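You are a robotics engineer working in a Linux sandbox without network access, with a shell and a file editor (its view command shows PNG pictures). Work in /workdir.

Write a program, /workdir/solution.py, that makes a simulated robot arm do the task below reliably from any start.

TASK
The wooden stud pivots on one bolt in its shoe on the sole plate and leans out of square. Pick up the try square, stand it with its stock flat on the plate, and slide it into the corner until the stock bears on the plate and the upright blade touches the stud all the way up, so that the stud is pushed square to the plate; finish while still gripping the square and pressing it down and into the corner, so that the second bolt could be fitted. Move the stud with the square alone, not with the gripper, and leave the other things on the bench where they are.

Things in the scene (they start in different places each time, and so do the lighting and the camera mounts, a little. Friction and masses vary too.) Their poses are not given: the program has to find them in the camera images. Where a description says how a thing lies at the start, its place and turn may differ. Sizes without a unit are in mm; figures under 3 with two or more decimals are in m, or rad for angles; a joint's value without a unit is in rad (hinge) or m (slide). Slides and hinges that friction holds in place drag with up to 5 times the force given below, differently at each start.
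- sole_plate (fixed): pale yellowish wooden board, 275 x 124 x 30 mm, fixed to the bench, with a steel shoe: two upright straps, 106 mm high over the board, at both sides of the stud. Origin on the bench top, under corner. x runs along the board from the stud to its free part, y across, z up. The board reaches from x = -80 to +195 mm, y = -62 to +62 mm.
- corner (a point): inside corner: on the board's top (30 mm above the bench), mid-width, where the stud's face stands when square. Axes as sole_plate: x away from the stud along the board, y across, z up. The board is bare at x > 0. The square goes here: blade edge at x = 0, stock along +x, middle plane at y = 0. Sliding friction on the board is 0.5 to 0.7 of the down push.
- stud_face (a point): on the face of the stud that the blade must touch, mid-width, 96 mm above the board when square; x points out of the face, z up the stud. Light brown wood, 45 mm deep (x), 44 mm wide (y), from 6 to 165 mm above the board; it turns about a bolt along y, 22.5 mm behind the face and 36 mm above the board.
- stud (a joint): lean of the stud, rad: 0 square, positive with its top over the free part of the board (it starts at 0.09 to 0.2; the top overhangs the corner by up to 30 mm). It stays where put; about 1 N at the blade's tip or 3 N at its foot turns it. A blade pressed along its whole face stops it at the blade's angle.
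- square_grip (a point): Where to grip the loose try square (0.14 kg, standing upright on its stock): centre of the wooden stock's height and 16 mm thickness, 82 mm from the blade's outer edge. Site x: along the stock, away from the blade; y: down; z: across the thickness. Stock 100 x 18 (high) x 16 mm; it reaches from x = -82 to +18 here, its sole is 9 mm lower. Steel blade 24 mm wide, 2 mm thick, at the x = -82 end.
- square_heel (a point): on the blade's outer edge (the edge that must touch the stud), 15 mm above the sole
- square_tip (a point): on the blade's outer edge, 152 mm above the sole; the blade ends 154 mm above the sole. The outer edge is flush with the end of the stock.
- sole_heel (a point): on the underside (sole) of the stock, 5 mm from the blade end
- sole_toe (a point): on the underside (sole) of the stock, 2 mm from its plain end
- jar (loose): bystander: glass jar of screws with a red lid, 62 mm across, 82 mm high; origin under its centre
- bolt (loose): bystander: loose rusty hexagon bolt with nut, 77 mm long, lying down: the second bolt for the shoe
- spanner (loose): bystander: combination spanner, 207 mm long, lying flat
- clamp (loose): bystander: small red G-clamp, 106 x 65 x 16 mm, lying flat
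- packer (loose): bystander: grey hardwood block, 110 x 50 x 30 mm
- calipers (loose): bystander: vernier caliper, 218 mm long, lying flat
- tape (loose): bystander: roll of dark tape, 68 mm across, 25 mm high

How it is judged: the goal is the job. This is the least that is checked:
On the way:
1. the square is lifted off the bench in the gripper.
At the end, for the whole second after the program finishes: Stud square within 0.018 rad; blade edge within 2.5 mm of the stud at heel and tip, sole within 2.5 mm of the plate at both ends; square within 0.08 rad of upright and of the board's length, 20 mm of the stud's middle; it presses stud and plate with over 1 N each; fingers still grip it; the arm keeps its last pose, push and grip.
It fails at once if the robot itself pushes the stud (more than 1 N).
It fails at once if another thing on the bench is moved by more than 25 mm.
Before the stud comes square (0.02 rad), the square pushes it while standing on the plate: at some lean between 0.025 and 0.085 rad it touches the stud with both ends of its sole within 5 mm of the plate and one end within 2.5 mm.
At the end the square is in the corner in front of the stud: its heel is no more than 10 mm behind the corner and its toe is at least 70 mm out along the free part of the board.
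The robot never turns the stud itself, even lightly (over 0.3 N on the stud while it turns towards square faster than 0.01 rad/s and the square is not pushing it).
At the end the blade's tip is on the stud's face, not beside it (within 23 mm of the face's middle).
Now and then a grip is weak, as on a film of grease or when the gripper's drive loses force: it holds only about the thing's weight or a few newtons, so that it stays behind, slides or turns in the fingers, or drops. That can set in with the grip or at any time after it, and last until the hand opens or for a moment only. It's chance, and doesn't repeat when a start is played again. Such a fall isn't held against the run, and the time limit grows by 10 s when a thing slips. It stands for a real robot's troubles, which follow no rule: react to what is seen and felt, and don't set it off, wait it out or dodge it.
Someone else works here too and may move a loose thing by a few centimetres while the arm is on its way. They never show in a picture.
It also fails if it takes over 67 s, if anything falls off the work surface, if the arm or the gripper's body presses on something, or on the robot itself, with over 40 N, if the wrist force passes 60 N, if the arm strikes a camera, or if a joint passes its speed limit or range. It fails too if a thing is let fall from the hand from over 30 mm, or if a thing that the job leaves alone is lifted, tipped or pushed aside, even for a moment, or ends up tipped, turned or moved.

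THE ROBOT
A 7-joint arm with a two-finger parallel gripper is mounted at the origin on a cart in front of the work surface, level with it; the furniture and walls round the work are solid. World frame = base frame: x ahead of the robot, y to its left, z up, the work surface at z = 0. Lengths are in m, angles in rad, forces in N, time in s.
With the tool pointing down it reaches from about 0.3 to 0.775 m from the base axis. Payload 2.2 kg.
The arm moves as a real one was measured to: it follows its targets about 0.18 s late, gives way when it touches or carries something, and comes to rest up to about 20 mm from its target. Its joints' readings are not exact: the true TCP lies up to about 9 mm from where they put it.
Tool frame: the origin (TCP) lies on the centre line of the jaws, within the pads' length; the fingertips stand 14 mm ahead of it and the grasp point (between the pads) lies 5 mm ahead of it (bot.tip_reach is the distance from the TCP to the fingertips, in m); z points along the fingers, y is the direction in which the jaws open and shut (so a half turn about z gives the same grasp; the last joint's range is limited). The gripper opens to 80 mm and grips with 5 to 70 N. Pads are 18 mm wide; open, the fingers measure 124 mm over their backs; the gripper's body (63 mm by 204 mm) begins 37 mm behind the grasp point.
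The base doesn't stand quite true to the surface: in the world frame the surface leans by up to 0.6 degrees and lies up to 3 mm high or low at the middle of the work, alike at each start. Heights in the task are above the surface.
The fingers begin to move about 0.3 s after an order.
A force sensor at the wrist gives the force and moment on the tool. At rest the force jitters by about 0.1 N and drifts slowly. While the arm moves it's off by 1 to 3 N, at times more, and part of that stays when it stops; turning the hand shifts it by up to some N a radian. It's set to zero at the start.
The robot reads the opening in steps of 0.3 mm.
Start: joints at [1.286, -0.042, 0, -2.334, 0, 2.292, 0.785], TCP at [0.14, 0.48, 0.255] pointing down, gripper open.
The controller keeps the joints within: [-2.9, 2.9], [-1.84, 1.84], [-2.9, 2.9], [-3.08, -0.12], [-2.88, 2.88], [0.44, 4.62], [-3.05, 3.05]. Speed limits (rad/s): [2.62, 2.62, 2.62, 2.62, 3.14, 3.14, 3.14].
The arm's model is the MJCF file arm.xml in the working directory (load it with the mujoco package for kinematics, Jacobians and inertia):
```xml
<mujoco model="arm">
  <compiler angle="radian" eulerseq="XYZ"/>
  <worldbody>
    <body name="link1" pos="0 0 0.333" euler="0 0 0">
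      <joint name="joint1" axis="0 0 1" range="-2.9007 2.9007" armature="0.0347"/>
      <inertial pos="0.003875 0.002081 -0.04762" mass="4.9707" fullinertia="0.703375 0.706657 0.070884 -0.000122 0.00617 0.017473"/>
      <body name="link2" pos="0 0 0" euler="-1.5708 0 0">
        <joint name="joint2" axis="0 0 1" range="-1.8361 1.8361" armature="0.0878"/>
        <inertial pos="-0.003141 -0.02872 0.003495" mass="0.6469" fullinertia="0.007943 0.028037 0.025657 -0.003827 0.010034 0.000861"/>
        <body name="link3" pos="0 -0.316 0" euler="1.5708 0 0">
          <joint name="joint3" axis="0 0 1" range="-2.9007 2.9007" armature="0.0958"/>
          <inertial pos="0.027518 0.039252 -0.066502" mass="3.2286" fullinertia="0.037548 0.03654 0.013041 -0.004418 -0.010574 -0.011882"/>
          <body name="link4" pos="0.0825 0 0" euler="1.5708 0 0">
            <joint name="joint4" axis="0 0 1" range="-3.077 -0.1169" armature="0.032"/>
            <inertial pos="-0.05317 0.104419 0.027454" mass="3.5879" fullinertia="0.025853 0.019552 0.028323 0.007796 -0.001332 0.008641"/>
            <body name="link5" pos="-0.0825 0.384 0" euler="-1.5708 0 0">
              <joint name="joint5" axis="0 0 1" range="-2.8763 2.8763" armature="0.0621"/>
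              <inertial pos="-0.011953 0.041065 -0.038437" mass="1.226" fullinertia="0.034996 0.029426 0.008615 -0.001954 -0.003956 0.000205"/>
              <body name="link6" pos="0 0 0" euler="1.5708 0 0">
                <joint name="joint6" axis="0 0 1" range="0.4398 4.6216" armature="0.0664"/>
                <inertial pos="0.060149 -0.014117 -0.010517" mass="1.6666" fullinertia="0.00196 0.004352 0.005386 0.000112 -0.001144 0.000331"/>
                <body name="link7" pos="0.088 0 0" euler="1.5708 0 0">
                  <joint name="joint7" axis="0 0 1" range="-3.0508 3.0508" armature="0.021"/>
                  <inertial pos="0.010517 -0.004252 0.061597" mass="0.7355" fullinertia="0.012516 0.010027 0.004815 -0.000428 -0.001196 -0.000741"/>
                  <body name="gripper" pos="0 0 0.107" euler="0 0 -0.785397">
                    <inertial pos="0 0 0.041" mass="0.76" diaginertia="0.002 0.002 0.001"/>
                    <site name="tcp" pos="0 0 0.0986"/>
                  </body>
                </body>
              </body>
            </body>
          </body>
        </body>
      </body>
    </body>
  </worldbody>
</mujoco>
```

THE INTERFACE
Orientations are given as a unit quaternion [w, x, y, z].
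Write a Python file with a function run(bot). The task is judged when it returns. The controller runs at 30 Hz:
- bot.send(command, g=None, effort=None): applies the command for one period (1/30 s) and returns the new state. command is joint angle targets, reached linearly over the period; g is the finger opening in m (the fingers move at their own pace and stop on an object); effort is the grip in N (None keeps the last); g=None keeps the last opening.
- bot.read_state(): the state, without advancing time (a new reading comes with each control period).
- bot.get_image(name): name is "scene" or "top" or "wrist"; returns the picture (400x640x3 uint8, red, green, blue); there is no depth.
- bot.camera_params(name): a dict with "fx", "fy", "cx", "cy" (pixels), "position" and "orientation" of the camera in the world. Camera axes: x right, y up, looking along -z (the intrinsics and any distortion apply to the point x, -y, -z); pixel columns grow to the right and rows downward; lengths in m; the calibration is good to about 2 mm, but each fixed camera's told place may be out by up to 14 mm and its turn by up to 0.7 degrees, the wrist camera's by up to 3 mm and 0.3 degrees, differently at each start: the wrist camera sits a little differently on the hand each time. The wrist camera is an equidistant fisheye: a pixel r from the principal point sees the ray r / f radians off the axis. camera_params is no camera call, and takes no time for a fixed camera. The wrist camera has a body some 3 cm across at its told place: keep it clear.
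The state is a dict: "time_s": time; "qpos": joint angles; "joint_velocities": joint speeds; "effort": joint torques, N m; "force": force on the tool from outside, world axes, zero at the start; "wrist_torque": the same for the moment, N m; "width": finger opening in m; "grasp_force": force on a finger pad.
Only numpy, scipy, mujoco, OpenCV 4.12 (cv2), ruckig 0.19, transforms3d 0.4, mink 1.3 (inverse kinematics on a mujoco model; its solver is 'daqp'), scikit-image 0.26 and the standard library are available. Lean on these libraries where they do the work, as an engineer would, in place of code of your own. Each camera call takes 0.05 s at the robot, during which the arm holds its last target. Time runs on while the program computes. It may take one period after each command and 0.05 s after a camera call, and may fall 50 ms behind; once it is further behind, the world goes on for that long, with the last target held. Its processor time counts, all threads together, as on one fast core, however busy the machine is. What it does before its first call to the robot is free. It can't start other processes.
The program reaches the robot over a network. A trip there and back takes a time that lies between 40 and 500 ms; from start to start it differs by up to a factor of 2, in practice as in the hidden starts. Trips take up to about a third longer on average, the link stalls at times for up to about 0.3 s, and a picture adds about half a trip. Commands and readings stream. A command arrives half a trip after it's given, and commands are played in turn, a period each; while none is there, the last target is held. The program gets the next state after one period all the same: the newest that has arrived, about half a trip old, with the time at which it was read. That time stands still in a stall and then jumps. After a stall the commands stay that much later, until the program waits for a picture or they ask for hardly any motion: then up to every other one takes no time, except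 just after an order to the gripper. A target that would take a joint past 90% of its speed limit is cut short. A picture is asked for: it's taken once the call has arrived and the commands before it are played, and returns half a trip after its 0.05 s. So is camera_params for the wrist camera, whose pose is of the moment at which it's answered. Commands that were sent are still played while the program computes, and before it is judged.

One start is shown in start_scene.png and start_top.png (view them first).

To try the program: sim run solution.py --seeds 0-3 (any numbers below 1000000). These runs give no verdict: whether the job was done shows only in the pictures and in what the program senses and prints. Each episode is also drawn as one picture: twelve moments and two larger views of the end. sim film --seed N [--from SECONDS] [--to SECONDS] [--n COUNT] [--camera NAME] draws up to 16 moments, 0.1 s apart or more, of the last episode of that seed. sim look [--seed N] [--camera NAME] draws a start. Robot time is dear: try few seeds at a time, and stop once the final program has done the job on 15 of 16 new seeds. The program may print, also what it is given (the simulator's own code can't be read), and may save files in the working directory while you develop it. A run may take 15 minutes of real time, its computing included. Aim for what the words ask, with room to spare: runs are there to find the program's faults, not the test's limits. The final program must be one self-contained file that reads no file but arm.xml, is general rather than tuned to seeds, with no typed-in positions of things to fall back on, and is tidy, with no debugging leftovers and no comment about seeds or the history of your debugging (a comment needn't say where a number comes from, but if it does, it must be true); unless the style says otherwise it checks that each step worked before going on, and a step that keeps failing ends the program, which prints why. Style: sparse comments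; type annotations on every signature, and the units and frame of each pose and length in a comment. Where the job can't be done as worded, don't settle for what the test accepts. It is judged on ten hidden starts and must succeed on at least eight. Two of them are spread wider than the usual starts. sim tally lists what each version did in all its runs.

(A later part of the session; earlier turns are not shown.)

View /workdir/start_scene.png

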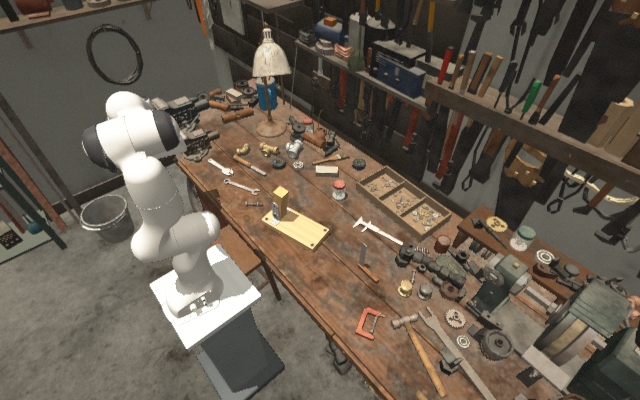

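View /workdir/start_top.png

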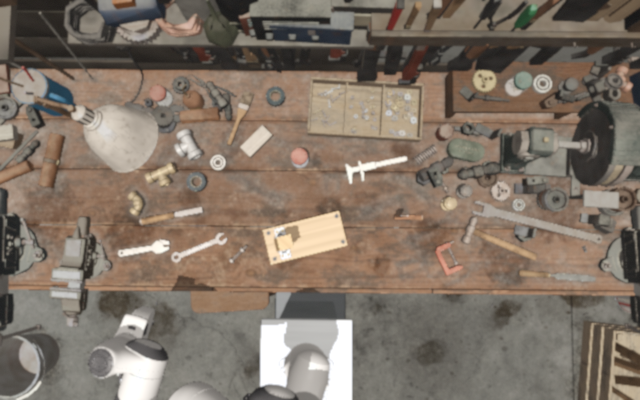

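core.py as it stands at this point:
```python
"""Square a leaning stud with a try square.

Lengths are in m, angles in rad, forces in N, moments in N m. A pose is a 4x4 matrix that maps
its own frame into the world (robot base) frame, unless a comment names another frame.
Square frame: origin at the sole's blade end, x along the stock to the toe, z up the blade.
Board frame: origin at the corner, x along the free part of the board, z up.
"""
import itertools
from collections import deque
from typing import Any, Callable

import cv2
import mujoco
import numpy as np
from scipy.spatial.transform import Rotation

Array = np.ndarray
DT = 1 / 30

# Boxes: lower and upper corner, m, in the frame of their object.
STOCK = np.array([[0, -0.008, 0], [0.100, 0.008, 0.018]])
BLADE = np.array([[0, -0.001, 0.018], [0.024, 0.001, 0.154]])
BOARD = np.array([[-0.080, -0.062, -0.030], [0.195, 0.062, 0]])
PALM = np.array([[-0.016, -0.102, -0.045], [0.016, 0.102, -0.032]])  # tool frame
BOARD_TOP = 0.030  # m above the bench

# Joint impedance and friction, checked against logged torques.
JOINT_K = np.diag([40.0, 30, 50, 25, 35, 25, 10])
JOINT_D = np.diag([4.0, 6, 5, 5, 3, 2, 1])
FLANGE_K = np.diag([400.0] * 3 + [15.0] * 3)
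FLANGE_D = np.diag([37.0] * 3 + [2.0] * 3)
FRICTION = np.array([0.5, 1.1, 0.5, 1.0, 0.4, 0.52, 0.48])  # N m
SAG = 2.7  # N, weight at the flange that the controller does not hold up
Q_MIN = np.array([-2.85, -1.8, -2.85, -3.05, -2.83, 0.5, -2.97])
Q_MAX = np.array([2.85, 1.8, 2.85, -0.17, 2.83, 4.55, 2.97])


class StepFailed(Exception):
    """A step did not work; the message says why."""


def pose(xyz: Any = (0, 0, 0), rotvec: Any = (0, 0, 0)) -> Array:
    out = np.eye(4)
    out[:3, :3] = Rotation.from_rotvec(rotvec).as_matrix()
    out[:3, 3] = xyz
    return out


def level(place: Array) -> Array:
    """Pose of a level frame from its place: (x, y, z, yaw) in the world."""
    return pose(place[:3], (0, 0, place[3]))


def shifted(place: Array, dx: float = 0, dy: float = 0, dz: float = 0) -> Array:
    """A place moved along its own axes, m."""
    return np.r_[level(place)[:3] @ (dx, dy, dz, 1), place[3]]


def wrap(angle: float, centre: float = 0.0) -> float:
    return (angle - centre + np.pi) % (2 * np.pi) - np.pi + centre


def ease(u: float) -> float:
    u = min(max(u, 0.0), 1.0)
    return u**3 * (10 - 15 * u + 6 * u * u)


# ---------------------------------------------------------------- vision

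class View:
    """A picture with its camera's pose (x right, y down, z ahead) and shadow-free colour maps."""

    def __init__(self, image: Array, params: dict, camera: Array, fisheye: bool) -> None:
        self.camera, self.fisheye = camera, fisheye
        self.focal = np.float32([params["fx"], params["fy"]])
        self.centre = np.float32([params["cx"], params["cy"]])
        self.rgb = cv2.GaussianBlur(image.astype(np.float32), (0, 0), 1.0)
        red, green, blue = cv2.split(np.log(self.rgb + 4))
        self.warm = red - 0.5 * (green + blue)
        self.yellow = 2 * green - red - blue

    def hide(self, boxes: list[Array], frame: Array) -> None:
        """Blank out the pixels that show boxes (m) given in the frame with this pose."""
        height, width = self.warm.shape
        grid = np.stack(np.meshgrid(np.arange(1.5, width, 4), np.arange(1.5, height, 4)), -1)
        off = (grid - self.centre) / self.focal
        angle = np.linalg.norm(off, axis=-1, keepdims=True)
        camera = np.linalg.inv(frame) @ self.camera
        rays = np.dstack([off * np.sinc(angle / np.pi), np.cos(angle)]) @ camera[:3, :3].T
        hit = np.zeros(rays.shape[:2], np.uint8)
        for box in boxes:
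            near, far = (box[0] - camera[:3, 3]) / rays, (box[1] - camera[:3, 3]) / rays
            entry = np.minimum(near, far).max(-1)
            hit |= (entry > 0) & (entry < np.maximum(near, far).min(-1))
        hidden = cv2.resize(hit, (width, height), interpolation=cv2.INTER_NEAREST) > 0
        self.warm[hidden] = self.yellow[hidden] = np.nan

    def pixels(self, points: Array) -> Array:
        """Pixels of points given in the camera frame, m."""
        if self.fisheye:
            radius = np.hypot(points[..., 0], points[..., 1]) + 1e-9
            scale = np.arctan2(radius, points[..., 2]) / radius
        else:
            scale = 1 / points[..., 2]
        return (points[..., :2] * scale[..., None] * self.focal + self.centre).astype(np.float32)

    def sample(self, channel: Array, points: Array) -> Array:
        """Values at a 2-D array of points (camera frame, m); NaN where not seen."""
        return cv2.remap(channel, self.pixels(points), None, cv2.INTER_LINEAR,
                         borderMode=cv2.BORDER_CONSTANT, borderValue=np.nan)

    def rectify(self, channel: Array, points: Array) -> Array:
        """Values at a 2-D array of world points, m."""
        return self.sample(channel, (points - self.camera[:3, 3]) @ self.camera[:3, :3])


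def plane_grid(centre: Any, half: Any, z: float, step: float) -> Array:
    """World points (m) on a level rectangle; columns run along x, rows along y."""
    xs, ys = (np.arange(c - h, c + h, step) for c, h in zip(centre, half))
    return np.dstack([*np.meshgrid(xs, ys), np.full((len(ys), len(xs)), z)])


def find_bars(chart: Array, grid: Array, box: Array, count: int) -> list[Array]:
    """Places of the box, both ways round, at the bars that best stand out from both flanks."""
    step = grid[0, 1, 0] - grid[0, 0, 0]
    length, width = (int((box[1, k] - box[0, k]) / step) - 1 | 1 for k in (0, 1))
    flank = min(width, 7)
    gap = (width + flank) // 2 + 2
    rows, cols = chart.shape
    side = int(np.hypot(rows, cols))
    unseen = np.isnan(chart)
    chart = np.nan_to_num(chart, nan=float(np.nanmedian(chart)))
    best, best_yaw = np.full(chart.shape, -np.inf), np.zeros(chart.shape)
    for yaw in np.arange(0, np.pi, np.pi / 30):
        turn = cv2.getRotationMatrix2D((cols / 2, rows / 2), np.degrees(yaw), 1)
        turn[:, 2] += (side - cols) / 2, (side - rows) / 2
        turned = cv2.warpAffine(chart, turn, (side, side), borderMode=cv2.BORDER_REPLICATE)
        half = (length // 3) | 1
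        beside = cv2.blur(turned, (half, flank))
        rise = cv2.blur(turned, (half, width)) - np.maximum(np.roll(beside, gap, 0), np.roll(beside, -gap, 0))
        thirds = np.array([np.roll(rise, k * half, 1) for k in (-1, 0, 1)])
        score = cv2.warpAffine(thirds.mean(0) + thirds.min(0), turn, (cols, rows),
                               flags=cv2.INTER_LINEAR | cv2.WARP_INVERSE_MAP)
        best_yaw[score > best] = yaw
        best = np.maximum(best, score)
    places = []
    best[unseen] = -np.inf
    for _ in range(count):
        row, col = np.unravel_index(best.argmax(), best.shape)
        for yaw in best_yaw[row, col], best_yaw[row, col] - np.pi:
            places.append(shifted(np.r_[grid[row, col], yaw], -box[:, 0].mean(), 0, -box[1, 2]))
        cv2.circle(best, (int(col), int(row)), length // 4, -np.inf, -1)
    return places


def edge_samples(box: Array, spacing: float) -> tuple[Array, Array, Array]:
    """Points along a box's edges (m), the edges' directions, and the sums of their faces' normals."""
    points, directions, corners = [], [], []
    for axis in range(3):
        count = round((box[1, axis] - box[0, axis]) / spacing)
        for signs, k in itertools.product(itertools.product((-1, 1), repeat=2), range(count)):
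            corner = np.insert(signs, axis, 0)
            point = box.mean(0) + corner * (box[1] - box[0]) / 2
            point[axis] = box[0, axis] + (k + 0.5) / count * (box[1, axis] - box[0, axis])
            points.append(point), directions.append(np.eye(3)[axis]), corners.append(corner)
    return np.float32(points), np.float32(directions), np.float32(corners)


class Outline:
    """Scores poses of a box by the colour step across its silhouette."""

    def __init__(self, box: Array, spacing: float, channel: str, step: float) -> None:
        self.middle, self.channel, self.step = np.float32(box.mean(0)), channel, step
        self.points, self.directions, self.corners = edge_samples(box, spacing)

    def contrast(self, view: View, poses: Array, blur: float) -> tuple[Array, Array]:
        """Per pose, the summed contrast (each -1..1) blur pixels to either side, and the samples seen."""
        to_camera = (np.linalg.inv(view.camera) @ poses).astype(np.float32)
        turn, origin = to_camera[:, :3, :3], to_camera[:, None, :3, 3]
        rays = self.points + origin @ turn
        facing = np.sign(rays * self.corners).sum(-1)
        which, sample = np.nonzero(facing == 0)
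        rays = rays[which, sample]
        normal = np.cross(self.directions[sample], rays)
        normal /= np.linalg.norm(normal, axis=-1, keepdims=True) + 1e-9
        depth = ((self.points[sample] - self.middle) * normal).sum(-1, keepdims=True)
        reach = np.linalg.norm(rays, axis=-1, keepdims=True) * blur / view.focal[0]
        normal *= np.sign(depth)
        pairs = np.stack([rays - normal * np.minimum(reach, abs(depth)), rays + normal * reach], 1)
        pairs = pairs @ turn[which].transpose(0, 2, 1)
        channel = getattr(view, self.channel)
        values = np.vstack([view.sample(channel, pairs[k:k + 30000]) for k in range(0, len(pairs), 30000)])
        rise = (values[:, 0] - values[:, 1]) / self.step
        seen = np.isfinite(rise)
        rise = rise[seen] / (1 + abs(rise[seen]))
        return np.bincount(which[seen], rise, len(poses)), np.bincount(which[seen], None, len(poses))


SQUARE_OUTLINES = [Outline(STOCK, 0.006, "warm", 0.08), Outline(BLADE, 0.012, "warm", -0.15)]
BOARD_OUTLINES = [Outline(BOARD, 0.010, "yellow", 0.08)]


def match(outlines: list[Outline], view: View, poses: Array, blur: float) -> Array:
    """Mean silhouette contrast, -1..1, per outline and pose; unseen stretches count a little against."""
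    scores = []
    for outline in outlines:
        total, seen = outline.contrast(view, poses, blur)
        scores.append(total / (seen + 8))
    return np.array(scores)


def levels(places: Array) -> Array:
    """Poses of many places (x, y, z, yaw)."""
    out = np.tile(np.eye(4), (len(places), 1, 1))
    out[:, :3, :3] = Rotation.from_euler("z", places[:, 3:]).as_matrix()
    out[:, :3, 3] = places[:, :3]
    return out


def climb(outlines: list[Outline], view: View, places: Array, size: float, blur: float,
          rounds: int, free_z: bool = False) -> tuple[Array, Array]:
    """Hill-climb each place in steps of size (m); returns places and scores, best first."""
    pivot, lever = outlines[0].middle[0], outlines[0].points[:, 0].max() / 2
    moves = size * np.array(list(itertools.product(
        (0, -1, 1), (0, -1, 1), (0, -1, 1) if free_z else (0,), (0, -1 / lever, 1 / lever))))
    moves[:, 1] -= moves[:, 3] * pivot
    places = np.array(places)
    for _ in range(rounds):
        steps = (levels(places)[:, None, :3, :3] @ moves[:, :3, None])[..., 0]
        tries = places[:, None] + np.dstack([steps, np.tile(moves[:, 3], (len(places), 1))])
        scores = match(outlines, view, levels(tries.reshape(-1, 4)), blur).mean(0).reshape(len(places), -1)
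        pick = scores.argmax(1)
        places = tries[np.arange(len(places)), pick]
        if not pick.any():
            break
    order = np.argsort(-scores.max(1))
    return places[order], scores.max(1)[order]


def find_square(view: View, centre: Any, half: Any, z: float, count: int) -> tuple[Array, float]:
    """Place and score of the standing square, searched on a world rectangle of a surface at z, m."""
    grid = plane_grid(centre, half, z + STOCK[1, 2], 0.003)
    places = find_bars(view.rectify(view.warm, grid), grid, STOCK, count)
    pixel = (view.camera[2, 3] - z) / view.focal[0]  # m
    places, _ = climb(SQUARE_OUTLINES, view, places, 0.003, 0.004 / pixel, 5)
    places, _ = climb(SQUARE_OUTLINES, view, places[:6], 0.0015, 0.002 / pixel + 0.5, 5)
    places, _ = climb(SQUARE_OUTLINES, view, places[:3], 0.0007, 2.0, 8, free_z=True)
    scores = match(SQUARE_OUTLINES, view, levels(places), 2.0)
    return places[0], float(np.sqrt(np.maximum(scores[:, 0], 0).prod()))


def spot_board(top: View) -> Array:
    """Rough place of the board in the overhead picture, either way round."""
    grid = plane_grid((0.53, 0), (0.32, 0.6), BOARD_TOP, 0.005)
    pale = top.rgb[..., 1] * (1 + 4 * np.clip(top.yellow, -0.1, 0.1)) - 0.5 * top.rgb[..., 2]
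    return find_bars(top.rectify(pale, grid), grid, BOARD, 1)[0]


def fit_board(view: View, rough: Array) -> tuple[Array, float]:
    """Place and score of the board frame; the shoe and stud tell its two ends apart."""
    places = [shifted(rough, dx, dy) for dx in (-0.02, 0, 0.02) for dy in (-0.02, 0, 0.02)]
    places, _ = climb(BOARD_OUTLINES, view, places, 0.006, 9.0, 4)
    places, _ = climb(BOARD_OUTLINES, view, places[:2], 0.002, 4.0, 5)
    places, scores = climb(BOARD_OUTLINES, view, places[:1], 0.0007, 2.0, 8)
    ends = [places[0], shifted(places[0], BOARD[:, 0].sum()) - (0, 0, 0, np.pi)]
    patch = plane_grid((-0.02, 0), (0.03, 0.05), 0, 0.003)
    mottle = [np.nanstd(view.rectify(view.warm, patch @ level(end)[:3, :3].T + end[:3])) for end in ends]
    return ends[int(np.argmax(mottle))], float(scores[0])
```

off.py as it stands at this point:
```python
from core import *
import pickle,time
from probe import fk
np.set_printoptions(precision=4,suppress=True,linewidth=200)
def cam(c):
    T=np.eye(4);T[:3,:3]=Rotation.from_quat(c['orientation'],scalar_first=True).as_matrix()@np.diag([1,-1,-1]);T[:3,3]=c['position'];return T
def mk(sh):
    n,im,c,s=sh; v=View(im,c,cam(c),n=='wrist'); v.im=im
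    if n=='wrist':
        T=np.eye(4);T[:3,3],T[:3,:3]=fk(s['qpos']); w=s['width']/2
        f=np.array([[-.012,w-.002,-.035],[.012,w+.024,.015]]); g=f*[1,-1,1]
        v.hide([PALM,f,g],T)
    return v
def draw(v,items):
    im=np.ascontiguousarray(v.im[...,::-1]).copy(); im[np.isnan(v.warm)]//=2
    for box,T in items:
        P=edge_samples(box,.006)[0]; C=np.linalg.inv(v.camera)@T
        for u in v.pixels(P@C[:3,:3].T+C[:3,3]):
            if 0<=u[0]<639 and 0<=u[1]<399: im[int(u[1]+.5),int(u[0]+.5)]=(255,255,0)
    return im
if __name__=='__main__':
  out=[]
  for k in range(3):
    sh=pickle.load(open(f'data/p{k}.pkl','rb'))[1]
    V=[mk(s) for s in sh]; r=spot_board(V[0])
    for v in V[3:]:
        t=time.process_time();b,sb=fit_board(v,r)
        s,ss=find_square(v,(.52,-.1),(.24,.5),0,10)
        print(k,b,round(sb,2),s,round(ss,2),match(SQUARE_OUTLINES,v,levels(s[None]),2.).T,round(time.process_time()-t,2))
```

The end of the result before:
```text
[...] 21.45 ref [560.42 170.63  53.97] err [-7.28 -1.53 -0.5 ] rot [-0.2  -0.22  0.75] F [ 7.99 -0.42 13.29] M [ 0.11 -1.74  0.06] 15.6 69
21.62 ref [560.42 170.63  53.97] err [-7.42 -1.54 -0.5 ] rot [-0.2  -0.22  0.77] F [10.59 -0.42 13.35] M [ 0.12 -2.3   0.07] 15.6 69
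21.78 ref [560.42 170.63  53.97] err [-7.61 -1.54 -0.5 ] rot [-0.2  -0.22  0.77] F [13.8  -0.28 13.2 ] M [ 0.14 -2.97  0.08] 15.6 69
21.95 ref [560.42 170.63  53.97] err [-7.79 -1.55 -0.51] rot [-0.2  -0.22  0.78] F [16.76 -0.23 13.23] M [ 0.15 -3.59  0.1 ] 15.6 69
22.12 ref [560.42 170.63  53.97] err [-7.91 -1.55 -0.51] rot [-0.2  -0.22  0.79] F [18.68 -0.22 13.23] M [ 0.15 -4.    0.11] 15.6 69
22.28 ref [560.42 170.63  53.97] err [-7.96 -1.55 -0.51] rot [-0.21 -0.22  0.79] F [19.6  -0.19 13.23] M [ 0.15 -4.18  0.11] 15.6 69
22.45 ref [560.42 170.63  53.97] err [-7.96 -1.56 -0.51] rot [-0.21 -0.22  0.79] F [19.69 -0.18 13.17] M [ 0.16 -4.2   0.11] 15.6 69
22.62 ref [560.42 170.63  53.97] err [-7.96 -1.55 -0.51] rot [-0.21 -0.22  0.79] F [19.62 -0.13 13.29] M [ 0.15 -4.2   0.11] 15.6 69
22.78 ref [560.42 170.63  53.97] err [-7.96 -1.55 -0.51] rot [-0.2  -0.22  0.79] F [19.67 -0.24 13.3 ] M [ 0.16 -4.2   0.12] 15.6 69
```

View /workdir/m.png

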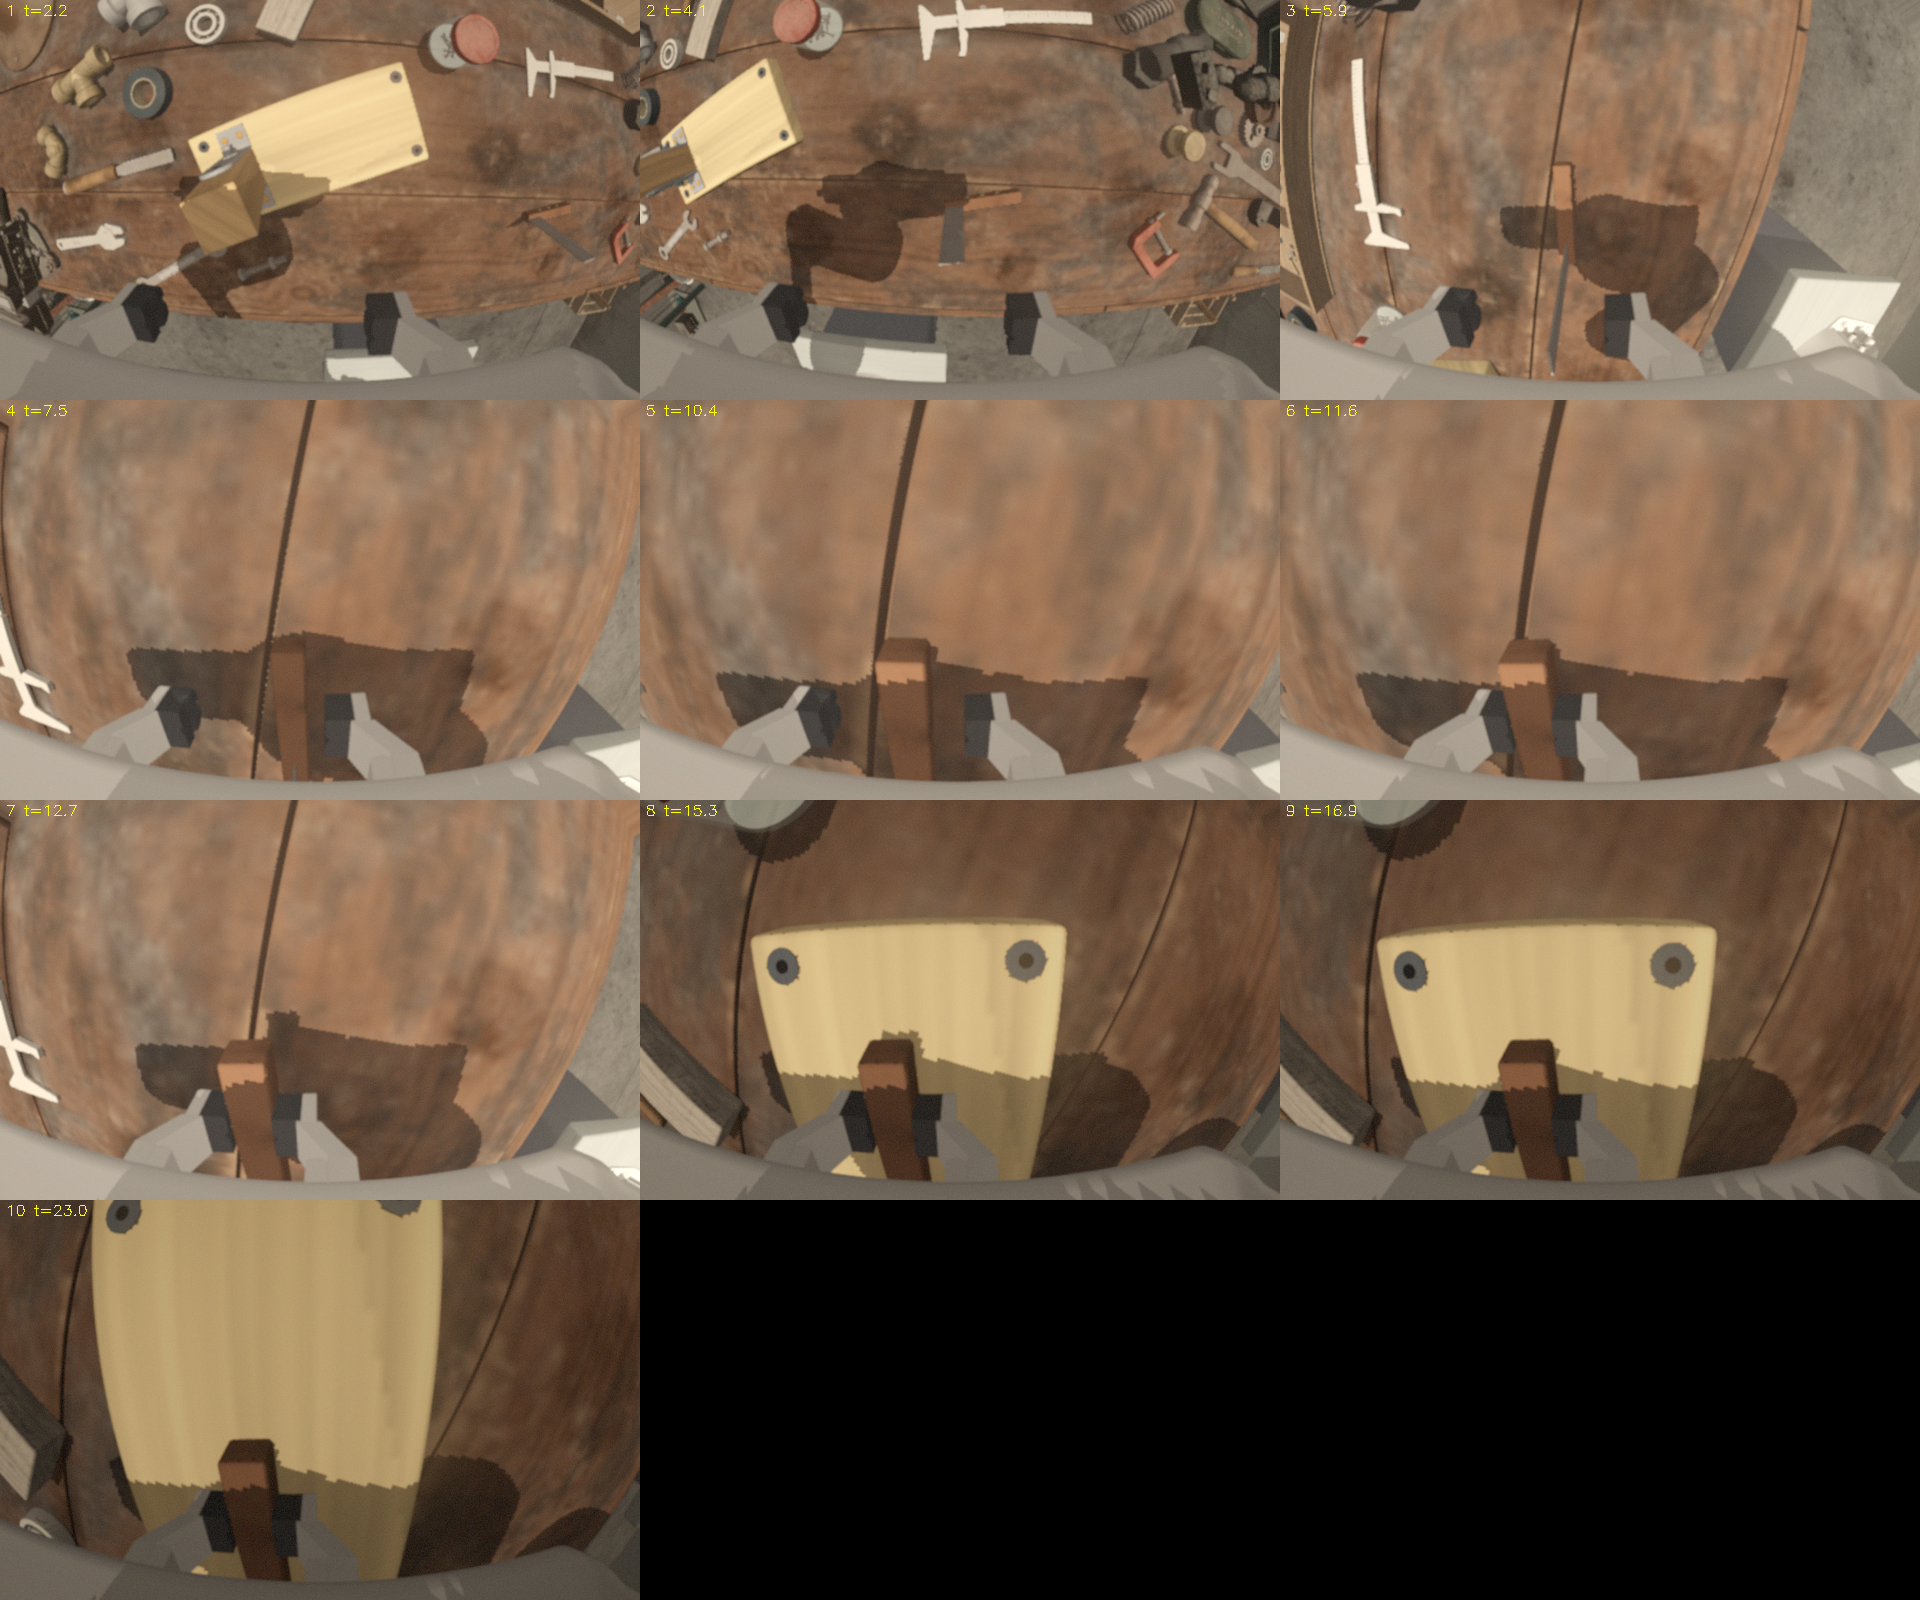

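```bash
cd /workdir; cat > t.py <<'E'
from off import *
sh=pickle.load(open('data/r58643.pkl','rb'))[1]
v=mk(sh[2]); grid=plane_grid((.52,0),(.26,.6),.018,.003)
ch=v.rectify(v.warm,grid)
P=find_bars(ch,grid,STOCK,30)
for p in P[::2]: print(shifted(p,.05))
print(climb(SQUARE_OUTLINES,v,[np.array([.4567,-.154,0,-1.39])],.001,2,10))
B=np.nanmean([v.rectify(v.warm,plane_grid((.52,0),(.26,.6),z,.003)) for z in np.arange(.03,.15,.012)],0)
cv2.imwrite('m.png',cv2.resize(np.hstack([np.nan_to_num(ch),np.nan_to_num(B)])*350,None,fx=3,fy=3))
E
python t.py 2>&1 | grep -v -i warn
```

View /workdir/m.png

```text
  B=np.nanmean([v.rectify(v.warm,plane_grid((.52,0),(.26,.6),z,.003)) for z in np.arange(.03,.15,.012)],0)
[ 0.683  -0.351   0.      1.5708]
[ 0.698  -0.42    0.      1.9897]
[0.695  0.384  0.     1.3614]
[0.593  0.384  0.     1.7802]
[ 0.68   -0.312   0.      1.5708]
[ 0.713  -0.447   0.      2.1991]
[ 0.686  -0.387   0.      1.7802]
[ 0.698  -0.6     0.      1.5708]
[ 0.359  -0.495   0.      1.1519]
[ 0.362  -0.534   0.      1.9897]
[0.449  0.309  0.     1.3614]
[ 0.278  -0.177   0.      1.5708]
[ 0.464  -0.204   0.      1.6755]
[ 0.68   -0.285   0.      1.5708]
[0.587  0.408  0.     1.5708]
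[ 0.677  -0.156   0.      0.1047]
[0.305  0.48   0.     1.6755]
[0.686  0.234  0.     1.3614]
[ 0.347  -0.183   0.      1.5708]
[ 0.398  -0.462  -0.      0.4189]
[0.689  0.057  0.     1.7802]
[ 0.419   0.282  -0.      2.5133]
[ 0.467  -0.51    0.      1.6755]
[0.392  0.3    0.     2.1991]
[ 0.428  -0.465   0.      2.8274]
[0.32  0.435 0.    1.885]
[0.452  0.333  0.     1.3614]
[0.599  0.36   0.     1.9897]
[ 0.461  -0.18    0.      1.5708]
[0.275  0.456  0.     2.8274]
(array([[ 0.4508, -0.1552,  0.    , -1.41  ]]), array([0.381]))
```

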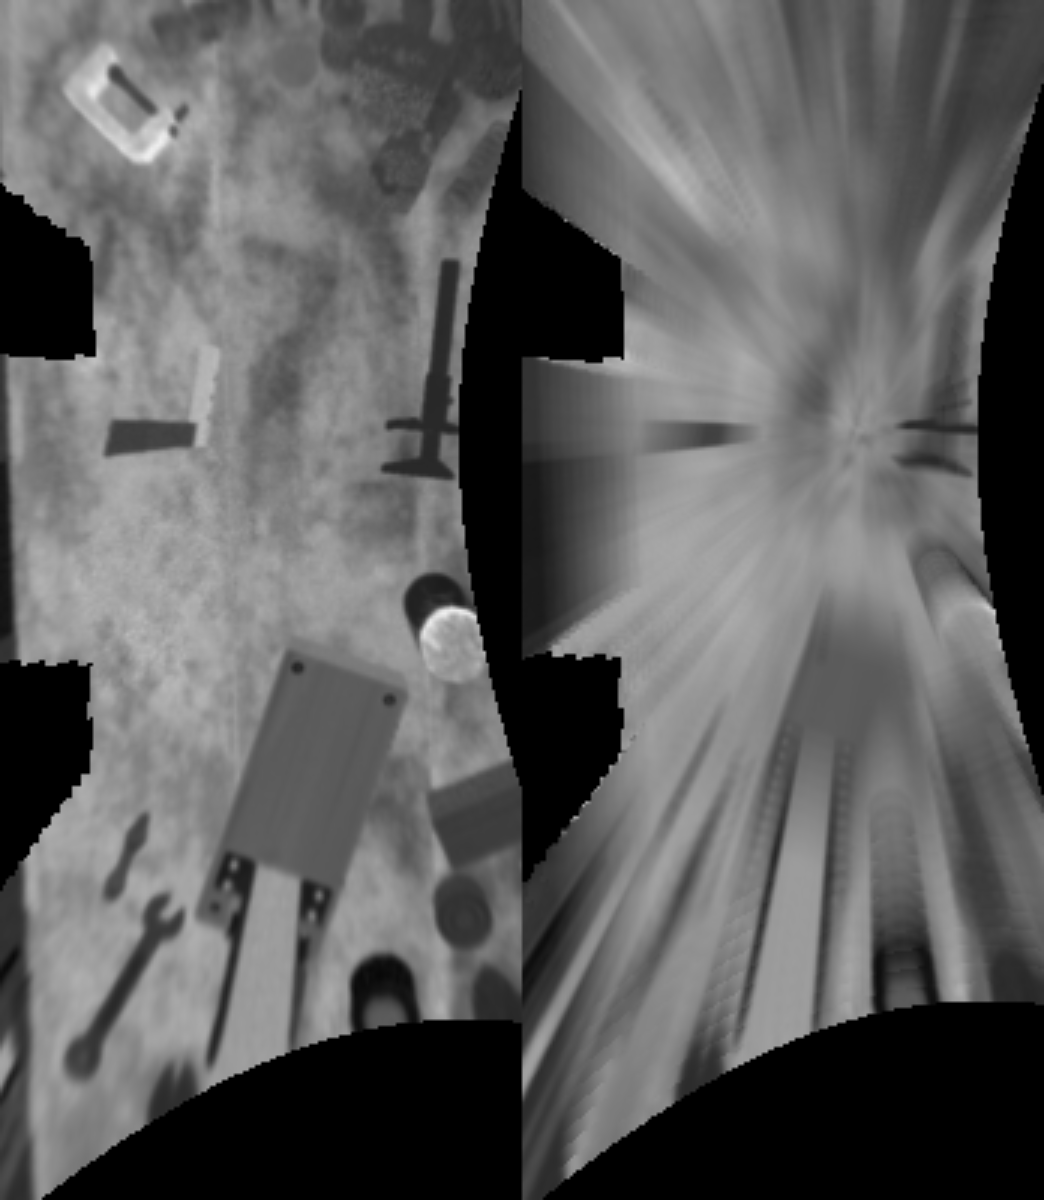

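```bash
cd /workdir; python - <<'E'
s=open('core.py').read()
a=s.index("def find_square(");b=s.index("def spot_board")
s=s[:a]+'''def find_square(view: View, centre: Any, half: Any, z: float, count: int) -> tuple[Array, float]:
    """Place and score of the standing square, searched on a world rectangle of a surface at z, m."""
    grid = plane_grid(centre, half, z + STOCK[1, 2], 0.003)
    chart = view.rectify(view.warm, grid)
    places = find_bars(np.maximum(chart, np.nanmedian(chart)), grid, STOCK, count)
    pixel = (view.camera[2, 3] - z) / view.focal[0]  # m
    places, _ = climb(SQUARE_OUTLINES, view, places, 0.003, 0.004 / pixel, 6)
    places, _ = climb(SQUARE_OUTLINES, view, places[:6], 0.0015, 0.002 / pixel + 0.5, 5)
    places, _ = climb(SQUARE_OUTLINES, view, places[:3], 0.0007, 2.0, 8, free_z=True)
    scores = np.sqrt(np.maximum(match(SQUARE_OUTLINES, view, levels(places), 2.0), 0).prod(0))
    return np.r_[places[scores.argmax(), :2], z, places[scores.argmax(), 3]], float(scores.max())


def track_stock(view: View, square: Array) -> tuple[Array, float]:
    """Place and score of a square near a known place, from its toe half alone."""
    tries = np.array([shifted(square, dx, dy) for dx in np.arange(-0.016, 0.017, 0.002)
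                      for dy in np.arange(-0.010, 0.011, 0.002)])
    best = tries[np.argsort(-match(TOE_OUTLINES, view, levels(tries), 5.0).mean(0))[:3]]
    places, scores = climb(TOE_OUTLINES, view, best, 0.0005, 3.0, 6)
    return places[0], float(scores[0])


def held_shift(view: View, square: Array) -> tuple[Array, float]:
    """How far the stock has slid (x, z; m) and turned about the grip (rad) from a pose, and the score."""
    pivot = pose((GRIP_X, 0, 0.012))
    shift = np.zeros(3)
    for size, blur in ((0.002, 5.0), (0.0006, 3.0)):
        tries = shift + size * np.array(list(itertools.product(range(-3, 4), range(-2, 3), range(-200, 201, 50))))
        moves = np.tile(np.eye(4), (len(tries), 1, 1))
        moves[:, :3, :3] = Rotation.from_euler("y", tries[:, 2:]).as_matrix()
        moves[:, [0, 2], 3] = tries[:, :2]
        scores = match(TOE_OUTLINES, view, square @ pivot @ moves @ np.linalg.inv(pivot), blur).mean(0)
        shift = tries[scores.argmax()]
    return shift, float(scores.max())


'''+s[b:]
a=s.index("def fit_board")
s=s[:a]+'''def fit_board(view: View, rough: Array) -> tuple[Array, float]:
    """Place and score of the board frame near a rough place."""
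    places = [shifted(rough, dx, dy) for dx in (-0.02, 0, 0.02) for dy in (-0.02, 0, 0.02)]
    places, _ = climb(BOARD_OUTLINES, view, places, 0.006, 9.0, 4)
    places, _ = climb(BOARD_OUTLINES, view, places[:2], 0.002, 4.0, 5)
    places, scores = climb(BOARD_OUTLINES, view, places[:1], 0.0007, 2.0, 8)
    return places[0], float(scores[0])


def orient_board(view: View, board: Array) -> Array:
    """The board frame's place with its origin at the end where shoe and stud break the plain wood."""
    ends = [board, shifted(board, BOARD[:, 0].sum()) - (0, 0, 0, np.pi)]
    patch = plane_grid((-0.02, 0), (0.03, 0.05), 0, 0.003)
    charts = [view.rectify(view.warm, patch @ level(end)[:3, :3].T + end[:3]) for end in ends]
    return ends[int(np.argmax([np.ma.masked_invalid(chart).std() or 0 for chart in charts]))]
'''
s=s.replace('''BOARD_OUTLINES =''','''TOE_OUTLINES = [Outline(STOCK, 0.002, "warm", 0.08, lambda points: (points[:, 0] > 0.04) & (points[:, 0] < 0.1)),
                Outline(STOCK, 0.001, "warm", 0.08, lambda points: points[:, 0] > 0.0999)]
BOARD_OUTLINES =''')
s=s.replace('''channel: str, step: float) -> None:''','''channel: str, step: float,
                 keep: Callable[[Array], Any] = lambda points: slice(None)) -> None:''')
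s=s.replace('''        self.points, self.directions, self.corners = edge_samples(box, spacing)
''','''        samples = edge_samples(box, spacing)
        self.points, self.directions, self.corners = (part[keep(samples[0])] for part in samples)
''')
s=s.replace('''BOARD_TOP = 0.030  # m above the bench
''','''BOARD_TOP = 0.030  # m above the bench
GRIP_X = 0.079  # m along the stock
''')
open('core.py','w').write(s)
E
cat > t.py <<'E'
from off import *
for f,c in (('p0',[3,4]),('p1',[3,4,5,7]),('p2',[3,4,5,7]),('r58643',[1,2,3]),('r25638',[1,2,3])):
    sh=pickle.load(open(f'data/{f}.pkl','rb'))[1]
    for i in c:
        t=time.process_time();print(f,i,find_square(mk(sh[i]),(.52,0),(.26,.6),0,16),round(time.process_time()-t,2))
out=[]
for f,sq in (('r58643',[0.4544,-0.1506,.0066,-1.39]),('r25638',[0.5416,-0.1392,.0064,-0.4636])):
    sh=pickle.load(open(f'data/{f}.pkl','rb'))[1]
    sq=np.array(sq)
    for i in (4,5,6):
        v=mk(sh[i]);s,sc=track_stock(v,sq);print(i,s,sc); out.append(draw(v,[(STOCK,level(s))])[200:,180:400])
    def H(i):
        T=np.eye(4);T[:3,3],T[:3,:3]=fk(sh[i][3]['qpos']);return T
    G=np.linalg.inv(H(6))@level(s);print(G)
    for i in range(6,11):
        t=time.process_time();v=mk(sh[i]);print(i,held_shift(v,H(i)@G),match(TOE_OUTLINES,v,(H(i)@G)[None],3.).T,time.process_time()-t)
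    out.append(draw(v,[(STOCK,H(i)@G)])[200:,180:400])
cv2.imwrite('m.png',cv2.resize(np.vstack([np.hstack(out[:4]),np.hstack(out[4:])]),None,fx=2,fy=2))
E
OMP_NUM_THREADS=1 python t.py
```

View /workdir/m.png

```text
p0 3 (array([ 0.246 , -0.4724,  0.    ,  0.2574]), 0.24692283179431201) 0.36
p0 4 (array([ 0.471 , -0.5051,  0.    ,  1.3614]), 0.34269040637217135) 0.34
p1 3 (array([ 0.6017, -0.2212,  0.    , -3.1416]), 0.4173056168882735) 0.29
p1 4 (array([ 0.6079, -0.221 ,  0.    , -3.1416]), 0.404896276949577) 0.29
p1 5 (array([ 0.6109, -0.2144,  0.    , -3.1416]), 0.39869919253490843) 0.32
p1 7 (array([ 0.6076, -0.2241,  0.    , -3.1269]), 0.27292130389707925) 0.29
p2 3 (array([ 0.4458, -0.1578,  0.    , -1.3908]), 0.3834807786138539) 0.32
p2 4 (array([ 0.4531, -0.1582,  0.    , -1.4061]), 0.39095008133424586) 0.3
p2 5 (array([ 0.4553, -0.1561,  0.    , -1.3781]), 0.4000902441442178) 0.3
p2 7 (array([ 0.4483, -0.1624,  0.    , -1.3908]), 0.379793813436842) 0.31
r58643 1 (array([ 0.4433, -0.151 ,  0.    , -1.3915]), 0.36064754737363636) 0.31
r58643 2 (array([ 0.4505, -0.1553,  0.    , -1.4061]), 0.38087957008445456) 0.32
r58643 3 (array([ 0.4567, -0.1545,  0.    , -1.3914]), 0.4014503450986158) 0.33
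r25638 1 (array([ 0.5546, -0.1727,  0.    , -0.4636]), 0.3888405624252707) 0.32
r25638 2 (array([ 0.5494, -0.147 ,  0.    , -0.4489]), 0.4005789099821259) 0.33
r25638 3 (array([ 0.5442, -0.1408,  0.    , -0.4496]), 0.43534857081589357) 0.33
4 [ 0.4553 -0.1555  0.0066 -1.4102] 0.47695404808206554
5 [ 0.4527 -0.1555  0.0066 -1.39  ] 0.4615545642273581
6 [ 0.4571 -0.1542  0.0066 -1.3799] 0.36958680723217274
[[ 0.9999 -0.0107  0.0037 -0.0756]
 [-0.0107 -0.9999 -0.0025 -0.0021]
 [ 0.0037  0.0024 -1.      0.017 ]
 [ 0.      0.      0.      1.    ]]
6 (array([ 0.    , -0.0006,  0.06  ]), 0.37210851235716946) [[0.2679 0.4713]] 0.032273143999999476
7 (array([0.0008, 0.0008, 0.07  ]), 0.3833609726279974) [[0.2985 0.4748]] 0.03146397400000023
8 (array([ 0.    , -0.0008,  0.04  ]), 0.44582093651054283) [[0.3115 0.5641]] 0.03193484400000024
9 (array([ 0.    , -0.0008,  0.18  ]), 0.4535247220837769) [[0.3298 0.5819]] 0.03213031399999977
10 (array([ 0.    , -0.0008,  0.08  ]), 0.4642533270553464) [[0.3423 0.589 ]] 0.03219538500000052
4 [ 0.5443 -0.1417  0.0064 -0.4636] 0.5047322515325219
5 [ 0.5427 -0.1426  0.0064 -0.4535] 0.5100683090461177
6 [ 0.5434 -0.1412  0.0064 -0.4434] 0.35360040192756154
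[[ 0.9998 -0.0208  0.0064 -0.0776]
 [-0.0208 -0.9998  0.0019  0.0014]
 [ 0.0064 -0.0021 -1.      0.0167]
 [ 0.      0.      0.      1.    ]]
6 (array([0.0008, 0.0006, 0.18  ]), 0.3694112151506401) [[0.2171 0.4901]] 0.032824225000000595
7 (array([0.0014, 0.0012, 0.28  ]), 0.316435013285705) [[0.1609 0.4473]] 0.03275915499999993
8 (array([-0.0014, -0.0028, -0.14  ]), 0.3796376704472547) [[0.2159 0.4797]] 0.032369956000000144
9 (array([ 0.    , -0.0008,  0.18  ]), 0.3424087370435397) [[0.203  0.4703]] 0.03265183600000032
10 (array([-0.0006, -0.0008, -0.17  ]), 0.38095374218231165) [[0.2232 0.4819]] 0.03373093499999946
```

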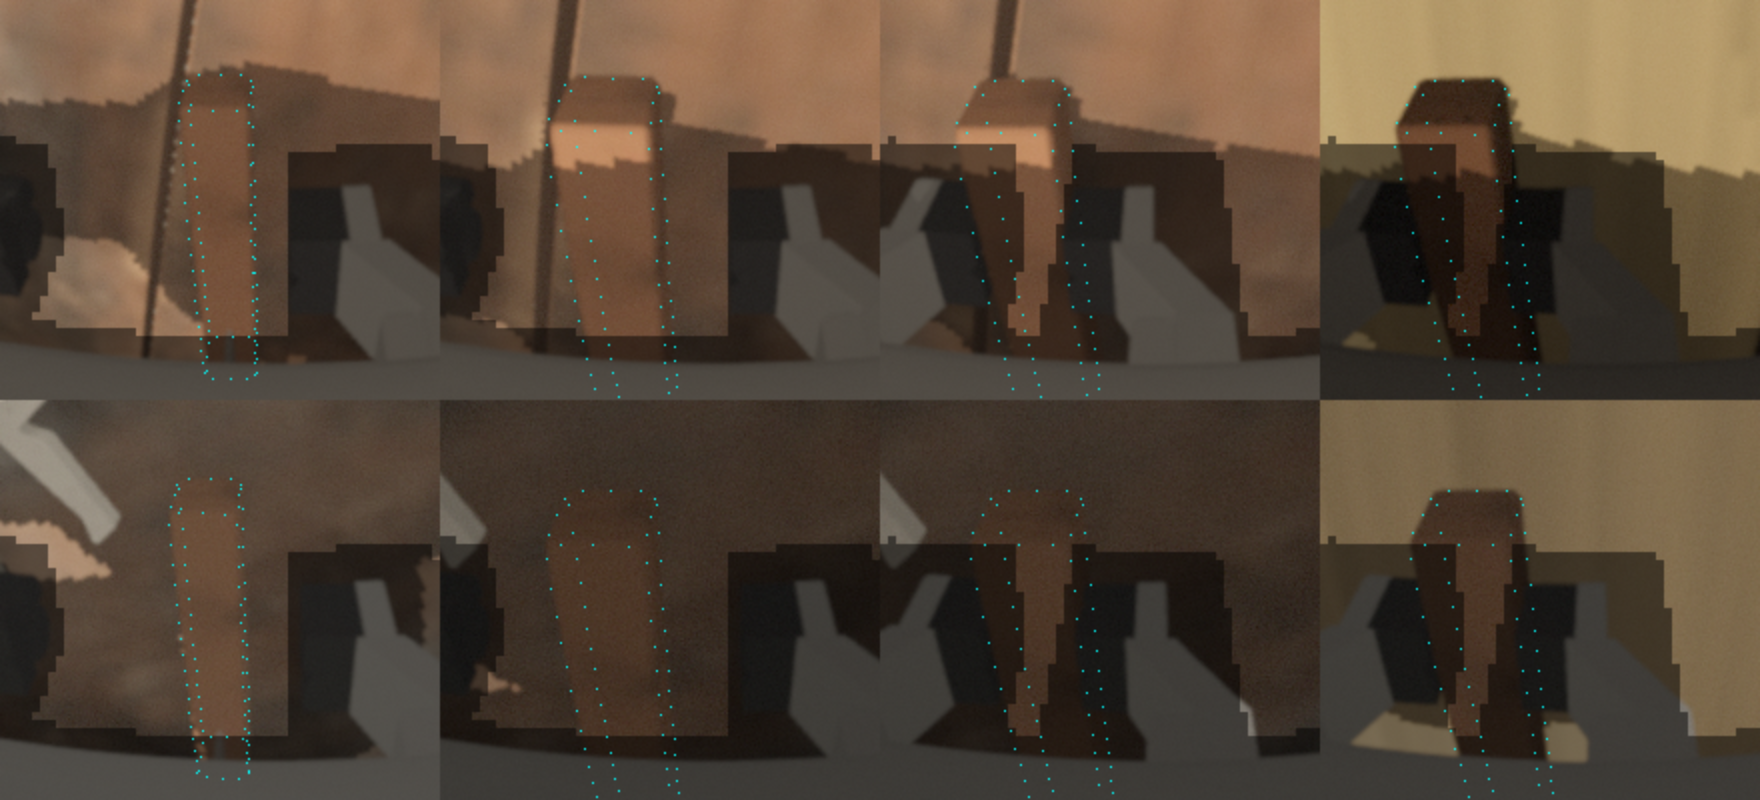

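```bash
cd /workdir; python - <<'E'
s=open('core.py').read()
a=s.index("TOE_OUTLINES =");b=s.index("BOARD_OUTLINES =")
s=s[:a]+'''# Close up, the wrist camera sees the stock's toe and, past the fingers, its edge on the +y side.
TOE_OUTLINES = [Outline(STOCK, 0.0015, "warm", 0.25, lambda p: (p[:, 0] > 0.055) & (p[:, 1] > 0.0079)),
                Outline(STOCK, 0.001, "warm", 0.25, lambda p: p[:, 0] > 0.0999)]
'''+s[b:]
s=s.replace("0.0005, 3.0, 6)","0.0003, 2.0, 10)").replace("(0.0006, 3.0)","(0.0005, 2.0)").replace("range(-200, 201, 50)","range(-200, 201, 40)")
open('core.py','w').write(s)
s=open('off.py').read()
s=s.replace("def mk(sh):","def mk(sh,fing=True):").replace("v.hide([PALM,f,g],T)","v.hide([PALM,f,g] if fing else [PALM],T)")
open('off.py','w').write(s)
s=open('t.py').read()
s=s[:s.index("for f,c")]+s[s.index("out=[]"):].replace("mk(sh[i])","mk(sh[i],False)")
open('t.py','w').write(s)
E
OMP_NUM_THREADS=1 python t.py
```

```text
4 [ 0.4536 -0.1559  0.0066 -1.396 ] 0.241261405986512
5 [ 0.4513 -0.1558  0.0066 -1.378 ] 0.24076001019350118
6 [ 0.4542 -0.1551  0.0066 -1.354 ] 0.29062625258451413
[[ 0.9993 -0.0366  0.0037 -0.0753]
 [-0.0366 -0.9993 -0.0025  0.0008]
 [ 0.0038  0.0023 -1.      0.017 ]
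 [ 0.      0.      0.      1.    ]]
6 (array([0., 0., 0.]), 0.29062625258451413) [[0.3764 0.2517]] 0.029153182000000055
7 (array([ 0.    ,  0.0005, -0.06  ]), 0.2847630226399217) [[0.3731 0.2483]] 0.02826029200000002
8 (array([-0.0005, -0.0005, -0.02  ]), 0.37749289031539646) [[0.4551 0.358 ]] 0.02882816399999999
9 (array([-0.0005, -0.0005, -0.02  ]), 0.38319094313752083) [[0.4547 0.3738]] 0.02816598199999998
10 (array([-0.0005, -0.0005,  0.    ]), 0.39088291364766303) [[0.4618 0.3798]] 0.02781582199999999
4 [ 0.5439 -0.1424  0.0064 -0.4576] 0.2576676898627054
5 [ 0.5429 -0.1424  0.0064 -0.4576] 0.26500029654121726
6 [ 0.5432 -0.1417  0.0064 -0.4396] 0.3148266454132236
[[ 0.9997 -0.0246  0.0064 -0.0776]
 [-0.0246 -0.9997  0.0019  0.0019]
 [ 0.0064 -0.0021 -1.      0.0167]
 [ 0.      0.      0.      1.    ]]
6 (array([ 0.  ,  0.  , -0.06]), 0.3116505879934142) [[0.4111 0.2768]] 0.02905808100000007
7 (array([ 0.  ,  0.  , -0.06]), 0.2787532373173099) [[0.3882 0.2346]] 0.028296741999999986
8 (array([-0.001, -0.001, -0.06 ]), 0.296471237916322) [[0.3987 0.2629]] 0.028748111000000076
9 (array([-0.0005, -0.0005, -0.02  ]), 0.2933822785738577) [[0.388  0.2545]] 0.028352704000000006
10 (array([-0.0005, -0.001 , -0.02  ]), 0.295729433471451) [[0.3933 0.2654]] 0.028417630999999943
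```

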